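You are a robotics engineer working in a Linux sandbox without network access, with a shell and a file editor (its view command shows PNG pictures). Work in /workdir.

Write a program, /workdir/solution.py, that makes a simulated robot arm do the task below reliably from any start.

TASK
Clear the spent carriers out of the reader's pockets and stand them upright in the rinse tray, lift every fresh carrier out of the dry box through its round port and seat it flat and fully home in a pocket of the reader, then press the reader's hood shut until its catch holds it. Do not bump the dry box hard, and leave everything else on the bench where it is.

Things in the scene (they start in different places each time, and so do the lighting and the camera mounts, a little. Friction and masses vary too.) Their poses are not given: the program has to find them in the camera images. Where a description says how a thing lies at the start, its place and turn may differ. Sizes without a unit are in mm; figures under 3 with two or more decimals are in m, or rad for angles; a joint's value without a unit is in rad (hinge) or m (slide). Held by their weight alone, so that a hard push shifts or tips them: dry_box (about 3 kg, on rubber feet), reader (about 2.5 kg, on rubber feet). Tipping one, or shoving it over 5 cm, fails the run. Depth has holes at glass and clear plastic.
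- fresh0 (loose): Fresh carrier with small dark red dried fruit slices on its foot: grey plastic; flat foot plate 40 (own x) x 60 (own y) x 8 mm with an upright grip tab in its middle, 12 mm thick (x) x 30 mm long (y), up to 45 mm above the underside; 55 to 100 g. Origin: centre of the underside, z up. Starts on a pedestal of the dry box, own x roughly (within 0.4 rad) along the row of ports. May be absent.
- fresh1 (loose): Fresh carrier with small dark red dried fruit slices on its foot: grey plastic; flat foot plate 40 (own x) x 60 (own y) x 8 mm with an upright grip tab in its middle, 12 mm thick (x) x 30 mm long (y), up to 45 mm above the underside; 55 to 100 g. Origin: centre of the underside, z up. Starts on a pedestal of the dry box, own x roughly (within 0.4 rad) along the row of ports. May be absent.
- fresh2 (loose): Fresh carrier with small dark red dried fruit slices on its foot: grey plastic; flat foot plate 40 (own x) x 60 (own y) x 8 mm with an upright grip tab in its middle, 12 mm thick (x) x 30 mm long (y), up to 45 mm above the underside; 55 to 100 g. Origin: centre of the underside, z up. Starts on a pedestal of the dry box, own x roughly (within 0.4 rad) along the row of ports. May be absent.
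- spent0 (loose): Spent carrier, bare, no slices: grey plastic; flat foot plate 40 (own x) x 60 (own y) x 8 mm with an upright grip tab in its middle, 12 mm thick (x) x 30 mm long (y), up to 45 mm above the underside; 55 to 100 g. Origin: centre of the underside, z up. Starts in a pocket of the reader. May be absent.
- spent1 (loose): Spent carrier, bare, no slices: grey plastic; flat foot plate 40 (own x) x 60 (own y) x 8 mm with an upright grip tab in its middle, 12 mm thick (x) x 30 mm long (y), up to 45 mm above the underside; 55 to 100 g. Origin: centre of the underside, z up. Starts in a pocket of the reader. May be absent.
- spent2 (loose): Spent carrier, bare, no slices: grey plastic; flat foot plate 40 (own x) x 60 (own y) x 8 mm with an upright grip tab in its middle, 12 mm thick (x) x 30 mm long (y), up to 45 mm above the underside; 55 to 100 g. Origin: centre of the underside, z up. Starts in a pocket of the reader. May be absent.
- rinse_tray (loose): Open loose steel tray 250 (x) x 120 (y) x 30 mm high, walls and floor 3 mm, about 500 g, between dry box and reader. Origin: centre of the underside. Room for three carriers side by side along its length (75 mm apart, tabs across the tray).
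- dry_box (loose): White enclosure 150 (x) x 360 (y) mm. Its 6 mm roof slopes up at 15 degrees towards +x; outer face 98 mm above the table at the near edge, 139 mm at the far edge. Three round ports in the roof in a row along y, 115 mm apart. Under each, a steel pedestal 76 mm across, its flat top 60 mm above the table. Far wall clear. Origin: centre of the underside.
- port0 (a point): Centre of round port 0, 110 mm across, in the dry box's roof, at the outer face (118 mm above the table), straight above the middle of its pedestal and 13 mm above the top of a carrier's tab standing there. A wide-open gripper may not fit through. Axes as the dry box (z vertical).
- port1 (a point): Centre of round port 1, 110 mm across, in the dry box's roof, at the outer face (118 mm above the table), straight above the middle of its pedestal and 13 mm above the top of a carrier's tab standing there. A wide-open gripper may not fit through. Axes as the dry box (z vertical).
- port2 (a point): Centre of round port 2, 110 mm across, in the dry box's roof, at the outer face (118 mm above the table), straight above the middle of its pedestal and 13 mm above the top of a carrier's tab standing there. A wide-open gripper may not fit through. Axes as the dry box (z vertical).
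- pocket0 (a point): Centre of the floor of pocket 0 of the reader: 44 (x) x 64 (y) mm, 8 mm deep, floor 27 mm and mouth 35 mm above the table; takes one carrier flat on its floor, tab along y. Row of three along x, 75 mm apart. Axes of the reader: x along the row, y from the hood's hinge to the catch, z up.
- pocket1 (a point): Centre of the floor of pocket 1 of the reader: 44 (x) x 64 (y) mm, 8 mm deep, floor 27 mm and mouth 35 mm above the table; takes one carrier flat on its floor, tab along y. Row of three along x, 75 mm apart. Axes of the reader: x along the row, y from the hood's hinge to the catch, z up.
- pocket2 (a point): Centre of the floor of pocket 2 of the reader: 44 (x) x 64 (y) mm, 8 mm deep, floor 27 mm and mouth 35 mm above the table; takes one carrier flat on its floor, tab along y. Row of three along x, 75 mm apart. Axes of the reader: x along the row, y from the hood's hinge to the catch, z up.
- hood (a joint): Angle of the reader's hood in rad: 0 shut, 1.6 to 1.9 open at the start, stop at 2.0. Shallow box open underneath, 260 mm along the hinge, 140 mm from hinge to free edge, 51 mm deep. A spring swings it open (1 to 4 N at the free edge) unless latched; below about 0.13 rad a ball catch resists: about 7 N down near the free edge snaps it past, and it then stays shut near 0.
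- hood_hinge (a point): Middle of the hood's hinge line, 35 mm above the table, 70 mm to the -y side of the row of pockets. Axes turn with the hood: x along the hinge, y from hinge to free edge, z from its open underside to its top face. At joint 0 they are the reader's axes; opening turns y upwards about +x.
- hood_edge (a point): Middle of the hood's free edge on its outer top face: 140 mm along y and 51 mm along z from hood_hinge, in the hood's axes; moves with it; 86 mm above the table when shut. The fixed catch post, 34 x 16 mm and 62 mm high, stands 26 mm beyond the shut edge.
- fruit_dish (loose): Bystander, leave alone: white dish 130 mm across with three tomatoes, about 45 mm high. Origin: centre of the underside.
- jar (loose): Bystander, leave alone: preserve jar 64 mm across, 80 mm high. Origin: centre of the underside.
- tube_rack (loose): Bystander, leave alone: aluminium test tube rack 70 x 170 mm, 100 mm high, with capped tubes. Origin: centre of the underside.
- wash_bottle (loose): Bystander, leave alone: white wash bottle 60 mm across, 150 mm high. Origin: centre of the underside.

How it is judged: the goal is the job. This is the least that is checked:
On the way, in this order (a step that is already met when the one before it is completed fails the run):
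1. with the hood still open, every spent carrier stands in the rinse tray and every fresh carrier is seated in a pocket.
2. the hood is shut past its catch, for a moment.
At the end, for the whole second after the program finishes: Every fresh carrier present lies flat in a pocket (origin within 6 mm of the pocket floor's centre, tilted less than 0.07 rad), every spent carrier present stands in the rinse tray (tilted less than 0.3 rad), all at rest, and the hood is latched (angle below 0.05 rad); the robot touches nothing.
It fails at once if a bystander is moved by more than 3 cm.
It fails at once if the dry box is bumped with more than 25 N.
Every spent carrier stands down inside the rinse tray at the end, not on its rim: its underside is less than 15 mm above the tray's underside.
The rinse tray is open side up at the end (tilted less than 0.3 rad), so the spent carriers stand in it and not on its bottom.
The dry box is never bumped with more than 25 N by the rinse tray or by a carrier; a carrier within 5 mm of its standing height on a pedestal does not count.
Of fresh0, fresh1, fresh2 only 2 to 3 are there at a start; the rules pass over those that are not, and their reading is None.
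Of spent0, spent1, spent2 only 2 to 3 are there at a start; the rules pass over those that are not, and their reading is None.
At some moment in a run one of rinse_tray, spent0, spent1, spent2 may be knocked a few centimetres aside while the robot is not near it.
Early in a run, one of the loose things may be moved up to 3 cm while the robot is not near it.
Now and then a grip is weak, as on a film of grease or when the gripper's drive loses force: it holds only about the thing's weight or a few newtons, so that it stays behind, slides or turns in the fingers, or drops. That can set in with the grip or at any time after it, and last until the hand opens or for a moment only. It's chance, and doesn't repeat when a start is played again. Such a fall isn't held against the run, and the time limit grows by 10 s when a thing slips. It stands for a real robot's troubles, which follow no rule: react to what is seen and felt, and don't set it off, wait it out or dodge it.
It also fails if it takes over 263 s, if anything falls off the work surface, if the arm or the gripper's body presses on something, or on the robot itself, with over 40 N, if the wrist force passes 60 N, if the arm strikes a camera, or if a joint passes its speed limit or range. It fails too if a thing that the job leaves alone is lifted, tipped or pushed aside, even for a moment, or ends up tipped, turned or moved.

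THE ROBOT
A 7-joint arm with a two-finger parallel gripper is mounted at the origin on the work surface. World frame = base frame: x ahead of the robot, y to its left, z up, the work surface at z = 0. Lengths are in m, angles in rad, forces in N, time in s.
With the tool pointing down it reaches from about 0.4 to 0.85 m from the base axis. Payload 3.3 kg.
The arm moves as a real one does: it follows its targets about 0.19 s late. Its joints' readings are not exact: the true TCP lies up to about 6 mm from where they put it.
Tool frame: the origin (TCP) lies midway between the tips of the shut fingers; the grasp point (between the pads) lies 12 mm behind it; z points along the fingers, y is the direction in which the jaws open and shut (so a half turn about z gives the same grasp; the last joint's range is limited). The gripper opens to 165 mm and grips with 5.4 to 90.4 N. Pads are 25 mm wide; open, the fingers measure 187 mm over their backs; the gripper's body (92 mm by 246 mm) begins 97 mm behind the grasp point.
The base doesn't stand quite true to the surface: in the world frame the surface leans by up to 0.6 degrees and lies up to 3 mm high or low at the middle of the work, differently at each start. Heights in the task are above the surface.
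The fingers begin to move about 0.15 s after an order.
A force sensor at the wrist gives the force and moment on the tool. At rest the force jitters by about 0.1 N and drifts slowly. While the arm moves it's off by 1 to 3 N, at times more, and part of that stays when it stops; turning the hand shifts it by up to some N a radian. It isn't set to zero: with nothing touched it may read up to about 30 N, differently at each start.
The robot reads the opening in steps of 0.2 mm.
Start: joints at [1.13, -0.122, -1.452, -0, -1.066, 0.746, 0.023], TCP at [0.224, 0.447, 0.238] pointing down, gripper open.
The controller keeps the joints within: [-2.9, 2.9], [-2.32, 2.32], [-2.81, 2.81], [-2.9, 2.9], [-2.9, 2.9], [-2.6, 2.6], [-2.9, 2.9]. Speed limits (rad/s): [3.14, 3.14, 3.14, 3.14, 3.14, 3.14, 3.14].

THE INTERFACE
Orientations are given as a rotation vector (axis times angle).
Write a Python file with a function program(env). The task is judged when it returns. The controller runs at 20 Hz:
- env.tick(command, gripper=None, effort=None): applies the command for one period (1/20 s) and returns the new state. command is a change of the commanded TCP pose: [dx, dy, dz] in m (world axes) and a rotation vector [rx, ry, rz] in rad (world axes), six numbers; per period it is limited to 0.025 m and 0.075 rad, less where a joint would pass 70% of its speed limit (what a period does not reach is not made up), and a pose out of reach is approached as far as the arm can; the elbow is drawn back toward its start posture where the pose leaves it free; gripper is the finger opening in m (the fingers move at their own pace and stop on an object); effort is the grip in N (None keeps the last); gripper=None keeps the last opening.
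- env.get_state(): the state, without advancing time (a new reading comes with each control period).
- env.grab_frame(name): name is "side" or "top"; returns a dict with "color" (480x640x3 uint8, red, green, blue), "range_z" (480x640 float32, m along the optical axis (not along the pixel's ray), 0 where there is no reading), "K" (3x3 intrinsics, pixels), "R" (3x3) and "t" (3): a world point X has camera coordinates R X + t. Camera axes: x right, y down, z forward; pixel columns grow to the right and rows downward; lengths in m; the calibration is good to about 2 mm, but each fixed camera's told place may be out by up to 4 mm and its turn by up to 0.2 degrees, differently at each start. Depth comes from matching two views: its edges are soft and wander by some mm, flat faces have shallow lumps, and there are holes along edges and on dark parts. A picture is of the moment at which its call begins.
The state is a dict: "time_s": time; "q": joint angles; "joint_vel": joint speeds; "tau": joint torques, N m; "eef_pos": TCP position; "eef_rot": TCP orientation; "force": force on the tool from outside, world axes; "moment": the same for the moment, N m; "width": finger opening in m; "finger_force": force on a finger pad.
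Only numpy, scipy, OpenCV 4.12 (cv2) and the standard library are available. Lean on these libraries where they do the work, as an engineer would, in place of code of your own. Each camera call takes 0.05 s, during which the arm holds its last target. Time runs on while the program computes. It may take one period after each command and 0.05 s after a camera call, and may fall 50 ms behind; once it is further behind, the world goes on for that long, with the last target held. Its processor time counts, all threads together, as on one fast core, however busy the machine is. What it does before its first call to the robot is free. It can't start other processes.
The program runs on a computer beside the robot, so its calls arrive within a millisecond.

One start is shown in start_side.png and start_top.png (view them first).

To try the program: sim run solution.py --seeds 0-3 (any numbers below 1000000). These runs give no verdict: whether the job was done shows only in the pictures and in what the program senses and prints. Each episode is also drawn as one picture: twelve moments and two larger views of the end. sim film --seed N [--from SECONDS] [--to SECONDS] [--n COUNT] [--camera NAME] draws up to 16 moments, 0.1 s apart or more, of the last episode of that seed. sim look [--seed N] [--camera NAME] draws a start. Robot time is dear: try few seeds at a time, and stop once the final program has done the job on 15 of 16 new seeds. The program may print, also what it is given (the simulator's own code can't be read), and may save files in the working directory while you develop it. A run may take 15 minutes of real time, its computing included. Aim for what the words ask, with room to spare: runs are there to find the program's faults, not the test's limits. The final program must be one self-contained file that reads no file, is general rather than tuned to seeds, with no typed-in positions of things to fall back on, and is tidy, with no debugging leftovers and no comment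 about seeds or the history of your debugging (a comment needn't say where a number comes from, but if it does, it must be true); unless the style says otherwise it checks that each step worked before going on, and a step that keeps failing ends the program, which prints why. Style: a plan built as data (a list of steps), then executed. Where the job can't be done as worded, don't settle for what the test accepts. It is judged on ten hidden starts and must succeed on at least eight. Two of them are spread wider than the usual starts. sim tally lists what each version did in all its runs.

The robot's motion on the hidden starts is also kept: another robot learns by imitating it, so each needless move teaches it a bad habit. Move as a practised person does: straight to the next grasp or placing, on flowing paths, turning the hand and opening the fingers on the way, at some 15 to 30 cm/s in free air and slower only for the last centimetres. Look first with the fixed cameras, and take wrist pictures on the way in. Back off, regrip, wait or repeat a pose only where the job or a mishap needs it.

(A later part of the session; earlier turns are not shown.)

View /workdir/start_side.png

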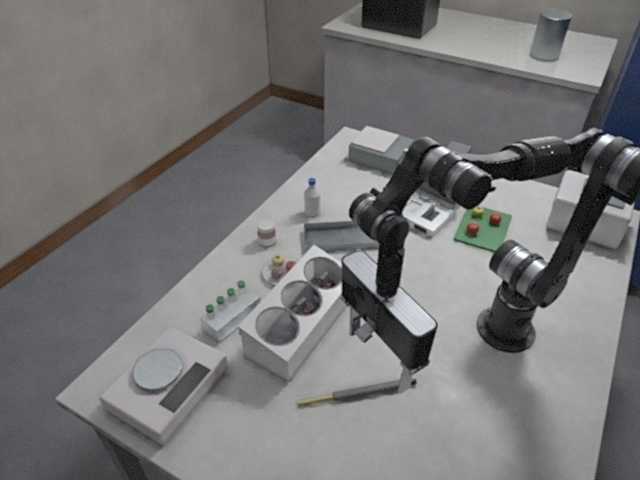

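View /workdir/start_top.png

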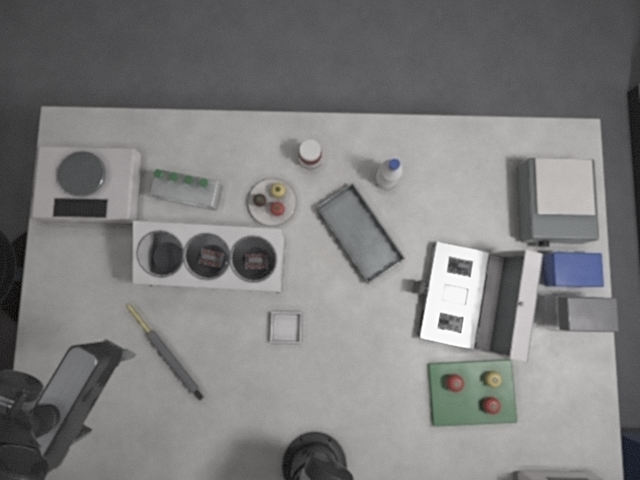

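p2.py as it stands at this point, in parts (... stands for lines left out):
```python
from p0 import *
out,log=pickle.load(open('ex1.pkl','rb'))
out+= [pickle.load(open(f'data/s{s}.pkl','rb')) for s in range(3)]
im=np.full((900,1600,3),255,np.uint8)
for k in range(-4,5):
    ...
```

```bash
cd /workdir; cp solution.py v1.py; python3 - <<'E'
from ed import *
s=open('solution.py').read()
s=rep(s,"from scipy.spatial.transform","from scipy.optimize import least_squares\nfrom scipy.spatial.transform")
s=between(s,"TRAY_FLOOR = 0.003","class Mishap",'''ROOF_TOP, ROOF_SLOPE = 0.118, np.radians(15)
TRAY_FLOOR, TRAY_RIM = 0.003, 0.030
POST_CENTRE, POST, POST_TOP = np.array([0, 0.090, 0]), np.array([0.017, 0.020]), 0.062
HINGE = np.array([-0.070, 0.035])       # y, z in the reader's frame
HOOD_LENGTH, HOOD_DEPTH = 0.140, 0.051
TALLEST = 0.20                          # anything seen above this is the robot
LYING = 0.85                            # a carrier tilted further than this has fallen over

# Robot
DT, LAG = 0.05, 0.19
TOOL = Rotation.from_euler("ZX", [-np.pi / 2, np.pi])   # tool axes in the hand's frame
BODY_CENTRE, BODY = np.array([0, 0.016, 0]), np.array([0.123, 0.046])
BODY_BOTTOM, BODY_TOP, WRIST = 0.109, 0.235, 0.5        # above the TCP
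PAD_HALF, FINGER = 0.0125, 0.011
MAX_YAW = 1.27                          # beyond the arm's bearing; set by the last joint's range

# Handling
GRIP_HEIGHT = 0.021                     # TCP above the underside of a held carrier
OPENING = 0.034
SOFT_GRIP, FIRM_GRIP = 8.0, 55.0
FAST, NEAR, SLIDE, CREEP, ACCEL = 0.27, 0.07, 0.02, 0.015, 0.8
PATH_SCALE = np.array([1, 1, 1, 0.25, 0.45, 0.45])      # path length per m and per rad
TIPPED = np.array([0, 0, 0, 0, 0.16, -0.12])            # makes the foot's (+x, +y) corner its lowest
LEAD_IN = np.array([0.009, 0.012])      # that corner enters this far from the pocket's walls
SWING = 0.72                            # the hand's lean, each way, when it stands a carrier up

# Height map
CELL, MAP_ORIGIN, MAP_SHAPE = 0.005, np.array([0.05, -0.80]), (190, 320)

MAX_ATTEMPTS = 6


''')
s=rep(s,'''    """A step did not have the effect it should have."""
''','''    """A step did not have the effect it should have."""


class Slip(Mishap):
    """The grip on a carrier has gone weak."""
''')
s=between(s,"def within_wrist_range","def ease",'''def block(half, bottom, top, counts=(2, 2, 2)):
    """A grid of points that fills an upright block; by default its corners."""
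    axes = map(np.linspace, (*-np.array(half), bottom), (*half, top), counts)
    return np.array(list(product(*axes)))


CARRIER_POINTS = np.vstack([block(FOOT, 0, FOOT_TOP, (5, 7, 2)), block(TAB, 0.017, TAB_TOP, (2, 4, 4))])
FOOT_CORNERS = block(FOOT, 0, 0, (2, 2, 1))
BODY_POINTS = block(BODY + 0.008, BODY_BOTTOM, BODY_TOP, (15, 6, 4)) + BODY_CENTRE
FINGER_POINTS = block([FINGER / 2 + 0.004, PAD_HALF + 0.003], 0, 0.06, (7, 9, 4))


def carrier_distance(points):
    """Signed distance of points in a carrier's frame to its surface."""
    parts = []
    for half, top in ((FOOT, FOOT_TOP), (TAB, TAB_TOP)):
        d = np.abs(points - [0, 0, top / 2]) - [*half, top / 2]
        parts.append(np.linalg.norm(np.maximum(d, 0), axis=-1) + np.minimum(d.max(-1), 0))
    return np.minimum(*parts)


def within_wrist_range(pose):
    """The pose or its half turn about its own z, whichever the last joint can reach."""
    wrist = to_bench(pose, [0, 0, WRIST])
    turns = np.ceil((pose[3] - np.arctan2(wrist[1], wrist[0]) - MAX_YAW + tilt_of(pose) / 2) / np.pi)
    return np.r_[pose[:3], pose[3] - turns * np.pi, pose[4:] * (-1) ** turns]


def in_reach(hand):
    radii = np.linalg.norm(to_bench(hand, [[0, 0, 0], [0, 0, WRIST]])[:, :2], axis=1)
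    return 0.30 < radii.min() and radii.max() < 0.84


''')
s=rep(s,'''

# ---------------------------------------------------------------- seeing''','''

def points_of(mask):
    """Bench points, at table level, of the marked cells of a height map."""
    return np.pad(np.argwhere(mask) * CELL + MAP_ORIGIN, ((0, 0), (0, 1)))


# ---------------------------------------------------------------- seeing''')
s=between(s,"        robot = cv2.dilate","        self.cloud =",'''        robot = (self.height > TALLEST).astype(np.uint8)
        for part in (BODY_POINTS, block([0.035, 0.035], -0.03, BODY_BOTTOM)):
            cv2.fillConvexPoly(robot, cv2.convexHull(camera.project(to_bench(hand, part)).astype(np.int32)), 1)
        self.hidden = cv2.dilate(robot, disc(5)) > 0
''')
s=rep(s,"def match_fixture(view,","def match_fixture(heights,")
s=rep(s,"((view.map > shape.band[0]) & (view.map < shape.band[1]))","((heights > shape.band[0]) & (heights < shape.band[1]))")
s=between(s,"def refine_fresh","def find_tabs",'''def refine_box(view, pose):
    """Fit the ports' outlines, which are dark in the white roof."""
    a = np.linspace(0, 2 * np.pi, 48, endpoint=False).reshape(12, 4)
    ring = np.dstack([np.cos(a) * np.cos(ROOF_SLOPE), np.sin(a), np.cos(a) * np.sin(ROOF_SLOPE)])
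    model = np.array([np.concatenate([ring * (PORT_RADIUS + grow) + [0, y, ROOF_TOP] for y in PORT_YS])
                      for grow in (0.004, -0.003)])
    return refine(pose, model, edge_contrast(view, view.colour[..., 1]), 0.003, 0.025)


def refine_on_pedestal(view, pose):
    """Fit the outlines of a carrier's foot and tab, which stand out best in the red channel."""
    model = np.array([np.concatenate([rect_sides(FOOT, FOOT_TOP, grow), rect_sides(TAB, TAB_TOP, grow)])
                      for grow in (-0.002, 0.002)])
    return refine(pose, model, edge_contrast(view, view.colour[..., 0]), 0.002, 0.1)


''')
s=rep(s,'"""Poses of the tops of narrow, tab-sized things that stick up from their surroundings."""','"""Poses of upright carriers, going by the narrow tabs that stick up from their surroundings."""')
s=rep(s,"pose_of(*p.mean(0), top, ","pose_of(*p.mean(0), top - TAB_TOP, ")
s=between(s,"def tab_near","def hood_point",'''def fit_carrier(view, points, floor):
    """The pose, in any attitude, of a carrier that explains the points; returns misfit and pose.

    The carrier may neither fill space that the camera sees through nor sink below the `floor` map.
    """
    seen = cv2.dilate(view.height, disc(1))
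    points = points[::len(points) // 150 + 1]

    def residuals(pose):
        turn = rotation(pose).as_matrix()
        model = CARRIER_POINTS @ turn.T + pose[:3]
        return np.r_[carrier_distance((points - pose[:3]) @ turn),
                     np.maximum(model[:, 2] - view.sample(seen, model), 0) / 2,
                     np.maximum(floor[cells_of(model)] - model[:, 2], 0)]

    def solve(pose, effort):
        return least_squares(residuals, pose, x_scale=[0.01] * 3 + [0.4] * 3, loss="soft_l1", f_scale=0.002,
                             max_nfev=effort, gtol=None, ftol=1e-3)

    starts = [pose_of(yaw=yaw, pitch=pitch, roll=roll) for yaw in np.arange(8) * np.pi / 4
              for pitch, roll in ((0.2, 0.2), (1.9, 0), (0, 1.9))]
    fits = [solve(np.r_[points.mean(0) - to_bench(s, [0, 0, 0.012]) - [0, 0, 0.006], s[3:]], 6) for s in starts]
    best = min((solve(f.x, 25) for f in sorted(fits, key=lambda f: f.cost)[:5]), key=lambda f: f.cost)
    return np.sqrt(2 * best.cost / len(points)), np.r_[best.x[:3], rotation(best.x).as_euler("ZYX")]


''')
s=s[:s.index("@dataclass(eq=False)")]+'''@dataclass(eq=False)
class Carrier:
    name: str
    fresh: bool
    pose: np.ndarray
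    seated: bool = False        # known to lie on a pocket's floor
    held: bool = False
    askew: bool = False         # held, but no longer in a known pose in the fingers
    lost: bool = False          # somewhere near `pose`


class Scene:
    """What is known about the bench, brought up to date at every look."""

    def __init__(self, view):
        self.heights = np.nan_to_num(view.map)
        self.fixtures = {}
        for name, shape in FIXTURES.items():
            _, pose = match_fixture(self.heights, shape, pose_of(0.5), 0.6, np.arange(-1.56, 1.57, 0.08))
            score, pose = match_fixture(self.heights, shape, pose, 0.02, pose[3] + np.arange(-0.08, 0.09, 0.02))
            if score < shape.min_score:
                raise Mishap(f"the {name} is not to be seen")
            self.fixtures[name] = pose
        self.reader = refine_reader(view, self.fixtures["reader"])
        self.box = refine_box(view, self.fixtures["dry box"])
        self.hood_angle = None
        self.track_hood(view)
        if self.hood_angle is None:
            raise Mishap("the hood does not stand open")
        self.latched = False

        self.clutter = self.heights.copy()      # all that is to be left alone
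        for name, shape in FIXTURES.items():
            outline = np.c_[cells_of(to_bench(self.fixtures[name], block(shape.half + 0.02, 0, 0)))[::-1]]
            cv2.fillConvexPoly(self.clutter, cv2.convexHull(outline.astype(np.int32)), 0)

        self.carriers = []
        tabs = find_tabs(view)
        for fresh, places, label in ((False, self.pockets(), "spent carrier from pocket"),
                                     (True, self.pedestals(), "fresh carrier from port")):
            for i, place in enumerate(places):
                if any(np.linalg.norm(t[:2] - place[:2]) < 0.037 and abs(t[2] - place[2]) < 0.014 for t in tabs):
                    self.carriers.append(Carrier(f"{label} {i}", fresh, place, seated=not fresh))
            if sum(c.fresh == fresh for c in self.carriers) < 2:
                raise Mishap(f"fewer than two {label.split()[0]} carriers are to be seen")
        self.track_carriers(view)

    @property
    def tray(self):
        return self.fixtures["tray"]

    def pockets(self):
        return [shifted(self.reader, x, 0, POCKET_FLOOR) for x in POCKET_XS]

    def pedestals(self):
        return [shifted(self.box, 0, y, PEDESTAL_TOP) for y in PORT_YS]

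    def standing(self, but=None):
        return [c for c in self.carriers if not (c.held or c.lost or c is but)]

    def free_pockets(self):
        taken = np.reshape([to_bench(c.pose, CARRIER_POINTS) for c in self.standing()], (-1, 3))
        return [p for p in self.pockets() if np.all(rect_distance(to_local(p, taken), POCKET) > 0.015)]

    def stands_in_tray(self, pose):
        corners = to_local(self.tray, to_bench(pose, FOOT_CORNERS))
        return rect_distance(corners, TRAY).max() < 0.012 and abs(pose[2] - TRAY_FLOOR) < 0.008 and tilt_of(pose) < 0.2

    def is_done(self, carrier):
        if carrier.held or carrier.lost:
            return False
        return carrier.seated if carrier.fresh else self.stands_in_tray(carrier.pose)

    # Room to move

    def ground(self, points):
        """Height, without the carriers, of whatever is under each point."""
        p = to_local(self.tray, points)
        d = rect_distance(p, TRAY)
        height = np.select([d < -0.001, d < 0.005], [TRAY_FLOOR, TRAY_RIM], self.clutter[cells_of(points)])
        p = to_local(self.reader, points)
        pocket = np.min([rect_distance(p - [x, 0, 0], POCKET) for x in POCKET_XS], axis=0) < 0
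        hood = ((np.abs(p[..., 0]) < DECK[0]) & (p[..., 1] < HINGE[0])
                & (p[..., 1] > hood_point(self.hood_angle, HOOD_LENGTH, HOOD_DEPTH)[0]))
        height = np.select([pocket, rect_distance(p, DECK) < 0, rect_distance(p - POST_CENTRE, POST) < 0, hood],
                           [POCKET_FLOOR, DECK_TOP, POST_TOP, HINGE[1] + HOOD_LENGTH], height)
        p = to_local(self.box, points)
        r = np.min([np.hypot(p[..., 0] / np.cos(ROOF_SLOPE), p[..., 1] - y) for y in PORT_YS], axis=0)
        return np.select([r < PEDESTAL_RADIUS, r < PORT_RADIUS, rect_distance(p, BOX) < 0],
                         [PEDESTAL_TOP, 0.01, ROOF_TOP + p[..., 0] * np.tan(ROOF_SLOPE)], height)

    def hand_fits(self, hand, opening, carrier):
        """Whether the hand, in this pose, is in reach and clear of everything but the carrier."""
        body = to_bench(hand, BODY_POINTS)
        if not in_reach(hand) or np.any(body[:, 2] < self.heights[cells_of(body)] + 0.004):
            return False
        aside = [(opening + FINGER) / 2, 0, 0]
        fingers = to_bench(hand, np.vstack([FINGER_POINTS + aside, FINGER_POINTS - aside]))
        return (np.all(fingers[:, 2] > self.ground(fingers) - 0.002)
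                and all(carrier_distance(to_local(c.pose, fingers)).min() > 0 for c in self.standing(but=carrier)))

    def bare_spots(self, near, radius):
        """Points on the table with nothing within `radius`, the nearest first."""
        busy = (cv2.blur(self.clutter, (3, 3)) > 0.0055) | (self.heights > 0.012)
        room = ndimage.distance_transform_edt(~busy) * CELL
        room[np.any(np.indices(MAP_SHAPE) % 4, axis=0)] = 0
        spots = points_of(room > radius)
        reach = np.linalg.norm(spots, axis=1)
        spots = spots[(reach > 0.36) & (reach < 0.76) & (spots[:, 0] > 0.2)
                      & (rect_distance(to_local(self.tray, spots), TRAY) > radius)]
        return spots[np.argsort(np.linalg.norm(spots[:, :2] - near[:2], axis=1))]

    def tray_spot(self, near):
        """Where to stand a spent carrier so that it, those still to come and the hand all have room."""
        tray, ample = within_wrist_range(self.tray), 0.025
        tall, low = (points_of(self.heights > h) for h in (0.12, 0.02))
        tall = tall[np.linalg.norm(tall - tray[:3], axis=1) < 0.26]
        taken = np.vstack([low[rect_distance(to_local(tray, low), TRAY) < -0.012],
                           *(to_bench(c.pose, CARRIER_POINTS) for c in self.standing())])
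        Spot = namedtuple("Spot", "room x half_width pose")

        def rate(x, yaw):
            pose = within_wrist_range(shifted(tray, x, 0, TRAY_FLOOR) + pose_of(yaw=yaw))
            corners = to_local(tray, to_bench(pose, FOOT_CORNERS))
            room = min(rect_distance(to_local(pose, tall) - BODY_CENTRE, BODY).min(initial=ample),
                       rect_distance(to_local(pose, taken), FOOT).min(initial=ample),
                       -rect_distance(corners, TRAY).max())
            return Spot(room - 0.01 * abs(yaw), x, np.ptp(corners[:, 0]) / 2, pose)

        def merit(row):
            rooms = [s.room for s in row]
            rooms += [min(b.x - a.x - a.half_width - b.half_width, ample) for a, b in zip(row, row[1:])]
            return min(rooms) + 0.03 * sum(rooms) - 0.001 * max(abs(s.x) for s in row)

        spots = [max((rate(x, yaw) for yaw in (0, -0.35, 0.35)), key=lambda s: s.room)
                 for x in np.linspace(-0.088, 0.088, 17)]
        to_place = sum(not (c.fresh or c.lost or self.is_done(c)) for c in self.carriers)
        row = [s for s in max(combinations(spots, to_place), key=merit) if s.room > 0.002]
        if not row:
            raise Mishap("there is no room in the tray")
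        return min((s.pose for s in row), key=lambda pose: np.linalg.norm(pose[:2] - near[:2]))

    # Keeping track

    def update(self, view):
        """Take in a view; yields between the parts of the work so that the arm can be kept moving."""
        self.heights = np.where(np.isnan(view.map), self.heights, view.map)
        for name, shape in FIXTURES.items():
            if view.share_visible(self.fixtures[name], shape.half, shape.band[0]) > 0.85:
                yield from self.track_fixture(view, name)
        self.track_hood(view)
        yield
        self.track_carriers(view)
        yield

    def track_fixture(self, view, name):
        shape, old = FIXTURES[name], self.fixtures[name]
        staying, _ = match_fixture(self.heights, shape, old, 0, [old[3]])
        score, _ = match_fixture(self.heights, shape, old, 0.07, old[3] + np.array([-0.1, 0, 0.1]))
        if score < staying + 0.08 and staying > shape.min_score:
            return
        yield
        score, pose = match_fixture(self.heights, shape, old, 0.10, old[3] + np.arange(-0.6, 0.61, 0.03))
        if score < max(staying + 0.08, shape.min_score):
            return
        print(f"the {name} has moved")
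        self.fixtures[name] = pose
        if name == "reader":
            self.reader = refine_reader(view, pose)
        elif name == "dry box":
            self.box = refine_box(view, pose)
        for carrier in self.standing():
            inside = to_local(old, carrier.pose[:3])
            if rect_distance(inside, shape.half) < 0:
                carrier.pose = np.r_[to_bench(pose, inside), carrier.pose[3:] + (pose - old)[3:]]

    def track_hood(self, view):
        """Measure the open hood's angle by its free-edge wall, which faces upwards."""
        if view.share_visible(shifted(self.reader, y=-0.12), [0.03, 0.06], 0.17) < 0.99:
            return
        p = to_local(self.reader, view.cloud[view.cloud[:, 2] > 0.13])
        p = p[(np.abs(p[:, 0]) < 0.03) & (np.abs(p[:, 1] + 0.12) < 0.08), 1:] - HINGE
        angles = np.arange(1.4, 2.1, 0.01)
        along, out = p @ [np.cos(angles), np.sin(angles)], p @ [-np.sin(angles), np.cos(angles)]
        votes = ((np.abs(along - HOOD_LENGTH) < 0.006) & (out > 0) & (out < HOOD_DEPTH)).sum(0)
        if votes.max() > 100:
            self.hood_angle = angles[votes > 0.95 * votes.max()].mean()

    def track_carriers(self, view):
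        """Pair the carriers in view with the tabs in view, nearest first; one left over is lost."""
        tabs = dict(enumerate(find_tabs(view)))
        waiting = self.standing()
        hidden = [c for c in waiting if view.share_visible(c.pose, FOOT + 0.005, TAB_TOP / 2) < 0.99]
        pairs = [(np.linalg.norm(tab[:2] - to_bench(c.pose, [0, 0, TAB_TOP])[:2]), c, i)
                 for c in waiting for i, tab in tabs.items() if abs(tab[2] - c.pose[2]) < 0.012]
        for distance, carrier, i in sorted(pairs, key=lambda pair: pair[0]):
            if carrier in waiting and i in tabs and distance < (0.015 if carrier in hidden else 0.09):
                waiting.remove(carrier)
                tab = tabs.pop(i)
                if carrier not in hidden:
                    self.follow_tab(view, carrier, tab, moved=distance > 0.008)
        for carrier in waiting:
            if carrier not in hidden and tilt_of(carrier.pose) == 0:
                carrier.lost = True

    def follow_tab(self, view, carrier, tab, moved):
        if tilt_of(carrier.pose) > 0:
            return
        if any(np.linalg.norm(tab[:3] - p[:3]) < PEDESTAL_RADIUS for p in self.pedestals()):
            carrier.pose = refine_on_pedestal(view, pose_of(*tab[:2], PEDESTAL_TOP, tab[3]))
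        elif moved and self.stands_in_tray(tab):
            carrier.pose = pose_of(*tab[:2], TRAY_FLOOR, tab[3])
        elif moved:
            carrier.lost = True

    def find(self, view, carrier):
        """Look for a lost carrier among the things in view that nothing else accounts for."""
        ground = self.ground(points_of(np.ones(MAP_SHAPE))).reshape(MAP_SHAPE).astype(np.float32)
        steep = cv2.morphologyEx(view.height, cv2.MORPH_GRADIENT, disc(1)) > 0.018
        odd = (view.height > cv2.dilate(ground, disc(2))[cells_of(view.points)] + 0.002) & ~view.hidden
        odd &= (view.height > 0.005) & (np.linalg.norm(view.points[..., :2] - carrier.pose[:2], axis=2) < 0.3)
        for other in self.standing():
            odd[odd] = carrier_distance(to_local(other.pose, view.points[odd])) > 0.007
        count, labels = cv2.connectedComponents(cv2.morphologyEx(odd.astype(np.uint8), cv2.MORPH_OPEN, disc(1)))
        blobs = [view.points[(labels == label) & ~steep] for label in range(1, count)]
        blobs = [b for b in blobs if 40 < len(b) < 900 and np.sum(b[:, 2] - self.ground(b) > 0.018) > 10]
        blobs.sort(key=lambda b: np.linalg.norm(b.mean(0)[:2] - carrier.pose[:2]) - 0.0003 * min(len(b), 250))
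        for blob in blobs[:3]:
            misfit, pose = fit_carrier(view, blob, cv2.erode(ground, disc(1)))
            print('   fit',len(blob),round(misfit*1e3,2),np.round(pose,3))
            if misfit < 0.004 and view.share_visible(pose, FOOT, 0) > 0.99:
                self.put(carrier, pose)
                return

    def put(self, carrier, pose):
        """Accept a fitted pose, made level if the carrier stands in a pocket or on level ground."""
        under = self.ground(to_bench(pose, block(0.8 * FOOT, 0, 0, (5, 7, 1))))
        level = np.median(under)
        if tilt_of(pose) < 0.22 and under.max() - level < 0.004 and abs(pose[2] - level) < 0.006:
            pose = pose_of(*to_bench(pose, [0, 0, TAB_TOP / 2])[:2], level, pose[3])
        carrier.seated &= bool(np.linalg.norm(pose[:3] - carrier.pose[:3]) < 0.007)
        carrier.pose, carrier.lost = carrier.pose if carrier.seated else pose, False


# ---------------------------------------------------------------- moving

def timed(poses, speeds, end_speed=0.0):
    """One pose per period along a dense path, from rest, within limits of speed and acceleration."""
    keep = np.r_[True, np.linalg.norm(np.diff(poses, axis=0), axis=1) > 1e-7]
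    if keep.sum() < 3:
        return poses[-1:]
    poses, v = poses[keep], np.broadcast_to(speeds, len(keep))[keep]
    chords = np.diff(poses * PATH_SCALE, axis=0)
    ds = np.linalg.norm(chords, axis=1)
    bend = np.linalg.norm(np.diff(chords / ds[:, None], axis=0), axis=1) * 2 / (ds[1:] + ds[:-1])
    v[1:-1] = np.minimum(v[1:-1], np.sqrt(2 * ACCEL / (bend + 1e-6)))
    v[0], v[-1] = 0, end_speed
    for i in range(len(ds)):
        v[i + 1] = min(v[i + 1], np.sqrt(v[i] ** 2 + 2 * ACCEL * ds[i]))
    for i in reversed(range(len(ds))):
        v[i] = min(v[i], np.sqrt(v[i + 1] ** 2 + 2 * ACCEL * ds[i]))
    times = np.r_[0, np.cumsum(2 * ds / (v[1:] + v[:-1]))]
    return interp1d(times, poses, axis=0)(np.linspace(0, times[-1], int(times[-1] / DT) + 2)[1:])


def arch(heights, start, goal, hang):
    """Poses straight up from the start, over whatever stands in the way, and straight down to the goal.

    `hang` is how far the load reaches below the fingertips.
    """
    u = np.linspace(0, 1, 80)
    poses = start + ease(u)[:, None] * (goal - start)
    under = cv2.dilate(heights, disc(10 if hang else 7))[cells_of(poses)]
    floor = np.maximum(under, POCKET_FLOOR + TAB_TOP) + hang + 0.014
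    body = BODY_POINTS @ Rotation.from_euler("ZYX", poses[:, 3:]).as_matrix().transpose(0, 2, 1)
    floor = np.maximum(floor, (heights[cells_of(body + poses[:, None, :3])] - body[..., 2]).max(1) + 0.02)
    ends = [max(floor[np.linalg.norm(poses[:, :2] - end[:2], axis=1) < 0.025].max(), end[2]) for end in (start, goal)]
    span = np.linalg.norm(goal[:2] - start[:2])
    for rise in np.arange(min(0.03 + 0.08 * span, 0.5 * span), 0.25, 0.01):
        poses[:, 2] = BPoly(np.c_[[ends[0], ends[0] + rise, ends[1] + rise, ends[1]]], [0, 1])(u)
        if np.all(poses[:, 2] > floor - 0.001):
            break
        ends = np.maximum(ends, min(min(ends) + 0.01, floor.max()))
    return np.vstack([np.linspace(start, poses[0], 60), poses, np.linspace(poses[-1], goal, 60)])


class Arm:
    """The robot, commanded and read in the bench frame."""

    def __init__(self, env, plane):
        self.env = env
        self.lean, self.origin = lean_of(plane), np.array([0, 0, plane[2]])
        self.forces = deque(maxlen=8)
        self.opening = self.effort = None
        self.holding = self.firm = False
        self.target = pose_of()
        self.read(env.tick(np.zeros(6)))
        self.target = self.pose.copy()

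    def read(self, state):
        turn = self.lean.inv() * Rotation.from_rotvec(state["eef_rot"]) * TOOL.inv()
        self.pose = np.r_[self.lean.inv().apply(state["eef_pos"] - self.origin), turn.as_euler("ZYX")]
        self.pose[3] = np.unwrap([self.target[3], self.pose[3]])[1]
        self.time, self.width, self.squeeze = state["time_s"], state["width"], state["finger_force"]
        self.force = np.array(state["force"])
        self.forces.append(self.force)

    def recent_force(self):
        return np.median(self.forces, axis=0)

    def step(self, pose):
        """Command one period's move towards the pose, and watch the grip."""
        change = pose - self.target
        pose = self.target + change / max(1, np.linalg.norm(change[:3]) / 0.02, np.abs(change[3:]).sum() / 0.07)
        turn = (rotation(pose) * rotation(self.target).inv()).as_rotvec()
        command = self.lean.apply([pose[:3] - self.target[:3], turn]).ravel()
        self.target = pose
        self.read(self.env.tick(command, gripper=self.opening, effort=self.effort))
        if self.holding and self.width < 0.006:
            self.holding = self.firm = False
            raise Slip("the carrier slipped out of the fingers")
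        if self.firm and self.squeeze < 0.3 * FIRM_GRIP:
            self.firm = False
            raise Slip("the grip went weak")

    def hold(self, seconds):
        for _ in range(round(seconds / DT)):
            self.step(self.target)

    def move(self, goal, speed):
        for pose in timed(np.linspace(self.target, goal, 30), speed):
            self.step(pose)

    def touch_down(self, lowest):
        """Creep down to a contact and ease off; returns the force reading from just before it.

        A weak grip cannot pass the contact on, so with one the move may end at `lowest` unfelt.
        """
        free = self.recent_force()
        while self.pose[2] > lowest and self.target[2] > lowest - 0.006:
            free = self.recent_force()
            self.step(self.target - pose_of(z=CREEP * DT))
            if self.force[2] - free[2] > 2.5:
                self.step(self.target + pose_of(z=CREEP * (LAG + DT)))
                return free
        if self.firm:
            raise Mishap("the carrier was not felt to touch down")
        return free

    def grip(self, thickness):
        """Close gently, giving way along the jaws if one finger meets the tab first, then squeeze.

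        Returns how far the tab has drawn the hand along the jaws.
        """
        jaw, free, start = rotation(self.target).apply([1, 0, 0]), self.recent_force(), self.pose
        for tick in range(30):
            self.opening = max(self.opening - 0.004, 0)
            push = (self.force - free) @ jaw
            give = np.sign(push) * np.clip((abs(push) - 1.2) * 0.0003, 0, 0.001)
            self.step(self.target + pose_of(*(give * jaw)))
            if self.width < 0.006:
                raise Mishap("the fingers closed on nothing")
            on_tab = abs(self.width - thickness) < 0.003
            if on_tab or tick > 16:
                self.effort = FIRM_GRIP
            if on_tab and self.squeeze > 0.6 * FIRM_GRIP:
                self.holding = self.firm = True
                return jaw * ((self.pose - start)[:3] @ jaw)
        raise Mishap("the fingers got no firm hold of the tab")

    def release(self):
        self.holding = self.firm = False
        self.opening = self.width + 0.018
        for _ in range(20):
            self.hold(DT)
            if self.width > self.opening - 0.008:
                return
        raise Mishap("the fingers do not open")


# ---------------------------------------------------------------- the job

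class Job:
    """The steps a plan is made of. Each checks its own result and raises Mishap if it is wrong."""

    def __init__(self, env):
        self.top, self.side = Camera(env, "top"), Camera(env, "side")
        self.arm = Arm(env, (self.top.plane + self.side.plane) / 2)
        self.scene = Scene(View(self.top, self.arm.pose, frames=3))
        self.aim = pose_of()            # from where a tab is seen to where the fingers feel it
        self.seat_aim = None            # from where a pocket is seen to where the last carrier went home
        self.lead_in = LEAD_IN
        self.grip_point = None          # the TCP in the held carrier's frame
        self.gripped_at = None          # the hand's pose when it took hold
        self.landing = False            # the held carrier is at or just above its resting place

    def travel(self, find_goal, look_within=0.0, slow_within=0.025, end_speed=0.0, sidestep=0.0):
        """Arch over to a goal, looking again on the way and steering to where it is by then.

        `sidestep` is a small level move made during the first centimetres of the rise.
        """
        arm, goal = self.arm, find_goal()
        hang = 0 if not arm.holding else GRIP_HEIGHT + 0.006 if arm.firm else TAB_TOP + 0.01
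        poses = arch(self.scene.heights, arm.target + sidestep, goal, hang)
        gone = np.r_[0, np.cumsum(np.linalg.norm(np.diff(poses[:, :3], axis=0), axis=1))]
        poses -= sidestep * (1 - ease((gone[:, None] - 0.002) / 0.022))
        path = deque(timed(poses, np.select([gone > gone[-1] - slow_within, gone < 0.012], [NEAR, 0.1], FAST), end_speed))
        change, steer_from, taking_in, free = pose_of(), None, None, arm.recent_force()
        while path:
            pose = path.popleft()
            away = np.linalg.norm(pose[:2] - goal[:2]) + max(pose[2] - goal[2] - 0.07, 0)
            look_now = np.linalg.norm(pose[:2] - goal[:2]) < look_within
            if look_now and path:
                pose = path.popleft()       # makes up for the period that the picture takes
            arm.step(pose + change * ease(1 - away / steer_from) if steer_from else pose)
            if np.linalg.norm(arm.force - free) > 12:
                arm.step(arm.pose)
                raise Mishap("the hand met something on its way")
            free = free + 0.1 * (arm.force - free)
            if look_now:
                look_within, taking_in = 0, self.scene.update(View(self.top, arm.pose))
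            elif taking_in and next(taking_in, "finished"):
                change, steer_from, taking_in = find_goal() - goal, away + 1e-6, None
                if np.linalg.norm(change * PATH_SCALE) > 0.6 * away + 0.005:
                    return self.travel(find_goal, 0, slow_within, end_speed)

    def take_hold(self, carrier, thickness=2 * TAB[0]):
        drawn = self.arm.grip(thickness)
        if carrier.seated:
            self.aim = self.aim + pose_of(*drawn[:2])
        carrier.held, carrier.seated, self.gripped_at = True, False, self.arm.target

    def let_go(self, carrier, pose, lost=False):
        carrier.pose, carrier.lost = pose, lost
        carrier.held = carrier.askew = self.landing = False
        self.arm.release()

    def port_sidestep(self, carrier):
        """The move towards a port's axis that lets a carrier, just gripped, pass the port with room."""
        if np.linalg.norm(self.arm.target - self.gripped_at) < 0.005:
            for pedestal in self.scene.pedestals():
                off = (carrier.pose - pedestal)[:3]
                if np.linalg.norm(off) < PEDESTAL_RADIUS:
                    excess = np.linalg.norm(to_bench(carrier.pose, FOOT_CORNERS) - pedestal[:3], axis=1).max() - 0.044
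                    return pose_of(*-off[:2]) * np.clip(excess / (np.linalg.norm(off) + 1e-6), 0, 1)
        return pose_of()

    def set_down(self, carrier, find_hand, look_within=0.0):
        """Carry the held carrier over and lower it until it is felt to stand."""
        hover = pose_of(z=0.025 if carrier.askew else 0.006)
        self.travel(lambda: find_hand() + self.aim + hover, look_within, 0.045, CREEP, self.port_sidestep(carrier))
        hand = self.arm.target - self.aim - hover
        self.landing = True
        self.arm.touch_down(hand[2] - (0.012 if self.arm.firm else 0.004))
        return hand

    # The usual steps

    def grasp_for(self, carrier):
        """The hand's pose on the tab: central, deep and well open unless something is in the way."""
        if carrier.lost:
            raise Mishap("the carrier is not where it was")
        pose = within_wrist_range(carrier.pose)
        openings = (OPENING + 0.01 * carrier.seated, 0.028, 0.023)
        for z, y, opening in product((GRIP_HEIGHT, 0.031), (0, -0.008, 0.008), openings):
            if carrier.seated or self.scene.hand_fits(shifted(pose, 0, y, z), opening, carrier):
                break
        else:
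            z, y, opening = GRIP_HEIGHT, 0, openings[-1]
        self.grip_point, self.arm.opening, self.arm.effort = np.array([0, y, z]), opening, SOFT_GRIP
        return shifted(pose, *self.grip_point) + self.aim

    def pick(self, carrier):
        back = 0.03 * (tilt_of(carrier.pose) > 0.15)        # a leaning tab is approached along its axis
        self.travel(lambda: shifted(self.grasp_for(carrier), z=back), look_within=0.33, slow_within=0.03)
        if back:
            self.arm.move(shifted(self.arm.target, z=-back), NEAR / 2)
        self.take_hold(carrier)

    def stand_in_tray(self, carrier):
        spot = carrier.pose

        def hand():
            nonlocal spot
            spot = self.scene.tray_spot(near=spot)
            return shifted(spot, *self.grip_point)

        self.set_down(carrier, hand, look_within=0.18)
        self.let_go(carrier, spot)

    def seat_in_pocket(self, carrier):
        """Seat a carrier by feel: one corner into the pocket, up to both walls, then flat."""
        arm = self.arm

        def pocket():
            free = self.scene.free_pockets()
            if not free:
                raise Mishap("no pocket is free")
            return within_wrist_range(free[0])

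        def entry():
            home = pocket() + (self.aim if self.seat_aim is None else self.seat_aim)
            return self.hand_for_corner(shifted(home, *(POCKET - self.lead_in), 0.010) + TIPPED)

        self.travel(entry, 0.33, 0.025, CREEP, self.port_sidestep(carrier))
        self.landing, self.seat_aim = True, None
        lead_in, self.lead_in = self.lead_in, 1.5 * LEAD_IN     # kept if this try fails
        free = arm.touch_down(arm.target[2] - 0.018)
        dipped_to = self.corner_of(arm.pose)[2]
        self.slide_into_corner(pocket(), free, 2 * lead_in + 0.012)
        self.lay_flat(free)
        if self.corner_of(arm.pose)[2] > min(dipped_to + 0.002, DECK_TOP):
            raise Mishap("the carrier did not go home")
        print('    dip %.1f end %.1f'%((dipped_to-POCKET_FLOOR)*1e3,(self.corner_of(arm.pose)[2]-POCKET_FLOOR)*1e3))
        self.seat_aim = pose_of(*(self.corner_of(arm.target) - shifted(pocket(), *POCKET))[:2])
        self.lead_in = 0.7 * LEAD_IN
        carrier.seated = True
        self.let_go(carrier, pocket())

    def corner_of(self, hand):
        """The pose of the (+x, +y) bottom corner of the held carrier."""
        return shifted(hand, *(np.r_[FOOT, 0] - self.grip_point))

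    def hand_for_corner(self, corner):
        return shifted(corner, *(self.grip_point - np.r_[FOOT, 0]))

    def slide_into_corner(self, pocket, free, farthest):
        arm = self.arm
        axes, start, level = rotation(pocket).as_matrix()[:, :2], arm.target, arm.pose[2]
        sliding = np.ones(2, bool)
        while sliding.any():
            if np.any((arm.target - start)[:3] @ axes > farthest):
                raise Mishap("the pocket's walls were not felt")
            force = arm.force - free
            met = sliding & (-force @ axes > 1.8 + 0.7 * max(force[2], 0))
            sliding &= ~met
            slide = axes @ (SLIDE * (DT * sliding - 0.7 * LAG * met))
            arm.step(arm.target + pose_of(*slide[:2], 0.15 * (level - arm.pose[2]) + 3e-5 * force[2]))

    def lay_flat(self, free):
        """Level the carrier about the corner that leans on the walls, then lower it onto the floor."""
        arm = self.arm
        corner = self.corner_of(arm.target)
        for u in ease(np.linspace(0, 1, 10)[1:]):
            arm.step(self.hand_for_corner(corner - u * TIPPED))
        while True:
            force = arm.force - free
            if force[2] > 3 + 0.7 * np.linalg.norm(force[:2]) and (tilt_of(arm.pose) < 0.025 or force[2] > 15):
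                break
            if self.corner_of(arm.target)[2] < corner[2] - 0.016:
                raise Mishap("the pocket's floor was not felt")
            arm.step(arm.target + pose_of(*(1.2e-4 * force[:2]), -CREEP * DT))
        arm.step(arm.target + pose_of(z=CREEP * LAG))
        if force[2] > 15:
            raise Mishap("the carrier caught on the pocket's rim")

    def fingertips_on_hood(self, angle):
        """The hand's pose with the fingertips' edge on the hood's outer face, near its free edge."""
        y, z = hood_point(angle, HOOD_LENGTH - 0.022, HOOD_DEPTH)
        if angle > np.pi / 2:
            y = hood_point(angle, HOOD_LENGTH, HOOD_DEPTH)[0]
        return shifted(self.scene.reader, 0, y - PAD_HALF, z) + self.aim

    def shut_hood(self, _):
        """Sweep the hood over from behind and press it down past its catch."""
        arm, scene = self.arm, self.scene

        def behind_hood():
            for carrier in scene.carriers:
                if not scene.is_done(carrier):
                    raise Mishap(f"the {carrier.name} is not in its place")
            pose = shifted(self.fingertips_on_hood(scene.hood_angle), y=-0.02)
            pose[3] = min(pose[3], np.arctan2(pose[1], pose[0]) + MAX_YAW)
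            return pose

        self.travel(behind_hood, look_within=0.02)
        sweep = np.array([self.fingertips_on_hood(a) for a in np.linspace(scene.hood_angle, 0.2, 60)])
        sweep[:, 3] += (arm.target[3] - sweep[0, 3]) * np.linspace(1, 0, len(sweep))
        free = arm.recent_force()
        for pose in timed(np.vstack([np.linspace(arm.target, sweep[0], 10), sweep]), np.repeat([NEAR, 0.16], [15, 55]), 0.03):
            arm.step(pose)
            if np.linalg.norm(arm.force - free) > 15:
                raise Mishap("the hood does not swing freely")
        shut = self.fingertips_on_hood(0)
        press = (shut - sweep[-1]) / (sweep[-1] - shut)[2] * SLIDE * DT
        limit = 20
        while arm.force[2] - free[2] < limit and arm.target[2] > shut[2] - 0.018:
            arm.step(arm.target + press)
            if arm.pose[2] < shut[2] + 0.004:       # past the catch: the next rise in force is the deck
                limit = min(limit, arm.force[2] - free[2] + 6)
        arm.step(arm.target - press * LAG / DT)
        arm.move(arm.target + pose_of(z=0.08), FAST)
        p = to_local(scene.reader, View(self.side, arm.pose).cloud)
        lid = p[rect_distance(p - [0, 0.025, 0], [0.11, 0.025]) < 0, 2]
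        print('    lid',len(lid),np.median(lid))
        if len(lid) < 50 or abs(np.median(lid) - HINGE[1] - HOOD_DEPTH) > 0.008:
            raise Mishap("the hood did not stay shut")
        scene.latched = True

    # Steps after a mishap

    def take_stock(self, step, mishap):
        """Bring the hand to a safe state and note what is no longer known."""
        arm, carrier = self.arm, step.carrier
        if carrier is None or not carrier.held:
            if arm.squeeze > 1 or arm.width < 0.02:
                arm.release()
            if carrier is not None:
                carrier.lost = True
            return
        risen = arm.pose[2] - self.gripped_at[2]
        over_its_place = np.linalg.norm((arm.pose - self.gripped_at)[:2]) < 0.01 and not self.landing
        if not arm.holding or (self.landing and isinstance(mishap, Slip)):
            self.let_go(carrier, shifted(arm.pose, z=-GRIP_HEIGHT), lost=True)
        elif over_its_place and risen < 0.03:
            arm.holding = arm.firm = False
            arm.step(np.r_[arm.target[:2], arm.pose[2], arm.target[3:]])
            arm.move(self.gripped_at, NEAR)
            self.let_go(carrier, carrier.pose, lost=risen > 0.008 or not isinstance(mishap, Slip))
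        else:
            carrier.askew, arm.firm, self.landing = True, False, False

    def park(self, carrier):
        """Stand a carrier that sits askew in the fingers on the table, to be gripped afresh."""
        yaw = self.arm.target[3]
        for spot, turn in product(self.scene.bare_spots(self.arm.target, 0.055), (0, -0.6, 0.6)):
            hand = shifted(within_wrist_range(pose_of(*spot, yaw + turn)), *self.grip_point)
            if self.scene.hand_fits(hand - pose_of(z=0.01), OPENING, carrier):
                self.set_down(carrier, lambda: hand)
                return self.let_go(carrier, pose_of(*spot), lost=True)
        raise Mishap("there is no room on the table")

    def search(self, carrier):
        """Find a lost carrier, moving the arm out of the top camera's way if it has to."""
        arm, scene = self.arm, self.scene
        bearing = np.arctan2(carrier.pose[1], carrier.pose[0])
        side = -1 if bearing > 0 else 1
        for swing in (0, 0.7 * side, -0.6 * side):
            if swing:
                to = np.clip(bearing + swing, -1.1, 1.2)
                self.travel(lambda: pose_of(0.45 * np.cos(to), 0.45 * np.sin(to), 0.21, np.clip(arm.target[3], to - 2, to + 1)))
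                arm.hold(LAG)
            elif np.linalg.norm((arm.pose - carrier.pose)[:2]) < 0.15:
                continue
            view = View(self.top, arm.pose, frames=3)
            for _ in scene.update(view):
                pass
            scene.find(view, carrier)
            if not carrier.lost:
                return
        raise Mishap("the carrier is not to be seen")

    def stand_up(self, carrier):
        """Right a fallen carrier: grip its tab with the hand leaning one way, set it down leaning the other.

        Where there is no room to lean, it is first laid on a bare spot that has the room.
        """
        arm, scene = self.arm, self.scene
        axes = rotation(carrier.pose).as_matrix().T
        across = int(abs(axes[1, 2]) < abs(axes[0, 2]))     # the tab's more nearly level axis
        jaw = axes[across] * np.sign(np.cross(axes[across], axes[2])[2])
        level = pose_of(*to_bench(carrier.pose, [0, 0, 0.030]), np.arctan2(jaw[1], jaw[0]), -np.arcsin(jaw[2]))
        thickness = 2 * TAB[across]
        for lean, gap, depth in product((SWING, 0), (0.024, 0.014), (0.008, 0.004, 0, -0.004)):
            grasp = within_wrist_range(shifted(level + pose_of(roll=-lean), z=-depth))
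            if scene.hand_fits(grasp - pose_of(z=0.002), thickness + gap, carrier):
                break
        else:
            raise Mishap("there is no room for the fingers")
        load = to_local(grasp, to_bench(carrier.pose, CARRIER_POINTS))

        def hand_over(spot, yaw, roll):
            hand = pose_of(yaw=yaw, roll=roll)
            return hand + pose_of(*spot[:2], -to_bench(hand, load)[:, 2].min())

        def suits(hand):
            return within_wrist_range(hand)[3] >= hand[3] and scene.hand_fits(hand, thickness + 0.024, carrier)

        turns = sorted(np.arange(-2.4, 2.5, 0.4), key=abs)
        for spot, turn in product(scene.bare_spots(carrier.pose, 0.06), turns):
            hand = hand_over(spot, grasp[3] + turn, -grasp[5])
            later = [] if lean else [pose_of(*spot[:2], 0.02, hand[3], 0, roll) for roll in (-SWING, SWING)]
            if hand[3] > -3 and all(map(suits, [hand, *later])):
                break
        else:
            raise Mishap("there is no room on the table")
        arm.opening, arm.effort = thickness + gap, SOFT_GRIP
        self.travel(lambda: grasp + self.aim + pose_of(z=0.012), slow_within=0.04)
        arm.touch_down(grasp[2])
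        self.take_hold(carrier, thickness)
        carrier.askew, arm.firm = True, False
        self.set_down(carrier, lambda: hand)
        self.let_go(carrier, pose_of(*spot), lost=True)


# ---------------------------------------------------------------- the plan

Step = namedtuple("Step", "action carrier")


def make_plan(scene):
    """The steps that are left: spent carriers out, fresh carriers in, hood shut.

    While something is amiss the plan is just the step that puts it right, as the rest depends on it.
    """
    left = sorted((c for c in scene.carriers if not scene.is_done(c)), key=lambda c: c.fresh)
    repairs = ([Step(Job.park if c.fresh or tilt_of(c.pose) > LYING else Job.stand_in_tray, c) for c in left if c.held]
               + [Step(Job.search, c) for c in left if c.lost]
               + [Step(Job.stand_up, c) for c in left if tilt_of(c.pose) > LYING])
    if repairs:
        return repairs[:1]
    plan = []
    for carrier in left:
        plan += [Step(Job.pick, carrier), Step(Job.seat_in_pocket if carrier.fresh else Job.stand_in_tray, carrier)]
    return plan + [Step(Job.shut_hood, None)]


def execute(job):
    """Work through the plan; after a mishap, take stock and plan the rest anew."""
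    attempts, reason = Counter(), None
    while not job.scene.latched:
        for step in make_plan(job.scene):
            label = step.action.__name__ + (f" ({step.carrier.name})" if step.carrier else "")
            attempts[step] += 1
            if attempts[step] > MAX_ATTEMPTS:
                raise Mishap(f"{label} keeps failing; last trouble: {reason}")
            try:
                step.action(job, step.carrier)
            except Mishap as mishap:
                reason = mishap
                print(f"{job.arm.time:.1f} s: {label}: {mishap}")
                job.take_stock(step, mishap)
                break


def program(env):
    try:
        execute(Job(env))
        print("done: carriers swapped and hood latched")
    except Mishap as mishap:
        print(f"stopped: {mishap}")
'''
s=rep(s,"PORT_YS, PORT_RADIUS, PEDESTAL_TOP = (-0.115, 0.0, 0.115), 0.055, 0.060","PORT_YS, PORT_RADIUS = (-0.115, 0.0, 0.115), 0.055\nPEDESTAL_RADIUS, PEDESTAL_TOP = 0.038, 0.060")
s=rep(s,'''        back = 0.03 * (tilt_of(carrier.pose) > 0.15)        # a leaning tab is approached along its axis
        self.travel(lambda: shifted(self.grasp_for(carrier), z=back), look_within=0.33, slow_within=0.03)
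        if back:
            self.arm.move(shifted(self.arm.target, z=-back), NEAR / 2)
''','''        back = 0.03 * (tilt_of(carrier.pose) > 0.15)        # a leaning tab is approached along its axis
        if np.linalg.norm((self.grasp_for(carrier) - self.arm.target) * PATH_SCALE) > 0.01:
            self.travel(lambda: shifted(self.grasp_for(carrier), z=back), look_within=0.33, slow_within=0.03)
            if back:
                self.arm.move(shifted(self.arm.target, z=-back), NEAR / 2, force_limit=8)
''')
s=rep(s,'''    def move(self, goal, speed):
        for pose in timed(np.linspace(self.target, goal, 30), speed):
            self.step(pose)
''','''    def guard(self, free, force_limit):
        """Stop where the hand is if the force has changed too much from the reading `free`."""
        if np.linalg.norm(self.force - free) > force_limit:
            self.step(self.pose)
            raise Mishap("the hand met something on its way")

    def move(self, goal, speed, force_limit=np.inf):
        free = self.recent_force()
        for pose in timed(np.linspace(self.target, goal, 30), speed):
            self.step(pose)
            self.guard(free, force_limit)
''')
s=rep(s,'''            if np.linalg.norm(arm.force - free) > 12:
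                arm.step(arm.pose)
                raise Mishap("the hand met something on its way")
''','''            arm.guard(free, 12)
''')
s=rep(s,'''            if np.linalg.norm(arm.force - free) > 15:
                raise Mishap("the hood does not swing freely")
''','''            arm.guard(free, 15)
''')
open('solution.py','w').write(s)
w=open('wrap.txt').read().replace("'recover'","'take_hold','park','search','stand_up'").replace("    setattr(Job","    g.__name__=name; setattr(Job").replace("r=f(self,*a,**k)","name in('park','search','stand_up') and print('  %.1f'%t,name); r=f(self,*a,**k)")
open('wrap.txt','w').write(w)
E
cat > off2.py <<'E'
from off import *
import sys
def start(fr):
    d={'state':fr[0][1],'top':[f[2] for f in fr[:5] if f[0]=='top'],'side':[fr[1][2]]}; return S.Job(Env(d))
def view(j,fs):
    j.arm.read(fs[0][1]); j.top.env=Env({'top':[f[2] for f in fs]}); return S.View(j.top,j.arm.pose,len(fs))
if __name__=='__main__':
  ims=[]
  for s in range(16):
    e=Env(pickle.load(open(f'data/s{s}.pkl','rb')));j=S.Job(e);v=S.View(j.top,j.arm.pose);sc=j.scene;list(sc.update(v));t=time.process_time();sp=sc.tray_spot(sc.carriers[0].pose);t=time.process_time()-t
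    o=[]
    for c in sc.carriers:
        if c.fresh: g=j.grasp_for(c);j.gripped_at=j.arm.target; o.append((j.grip_point*1e3,j.arm.opening,round(1e3*np.linalg.norm(j.port_sidestep(c)))))
    print(s,round(t,3),[c.name[0]+c.name[-1]+'!'*c.lost for c in sc.carriers],(sc.box-sc.fixtures['dry box'])[[0,1,3]]*1000,S.to_local(sc.tray,sp[:3])[0].round(3),*o)
    im=cv2.applyColorMap(np.clip(sc.heights/.03*255,0,255).astype(np.uint8),cv2.COLORMAP_TURBO); im[S.cells_of(sc.bare_spots(sp,.055))]=255; ims.append(cv2.resize(im[::-1,::-1],None,fx=1.4,fy=1.4,interpolation=0))
  sheet(ims,4)
  ims=[]
  for s,near in ((1,(.44,-.06)),(8,(.55,-.02)),(8,(.47,-.12)),(4,(.48,.18)),(5,(.54,-.37)),(7,(.52,-.06))):
    log,fr,ev=pickle.load(open(f'data/keep{s}.pkl','rb'));j=start(fr);v=view(j,[fr[-2]] if s==1 else fr[-8:-5]);list(j.scene.update(v))
    print(s,[t[:4]*1000 for t in S.find_tabs(v)]); c=S.Carrier('x',False,S.pose_of(*near),lost=True);j.scene.carriers=[c];t=time.process_time();j.scene.find(v,c);print(time.process_time()-t);ims.append(crop(v,c.pose))
  sheet(ims,6,'m1.png')
E
OMP_NUM_THREADS=1 python3 off2.py
```

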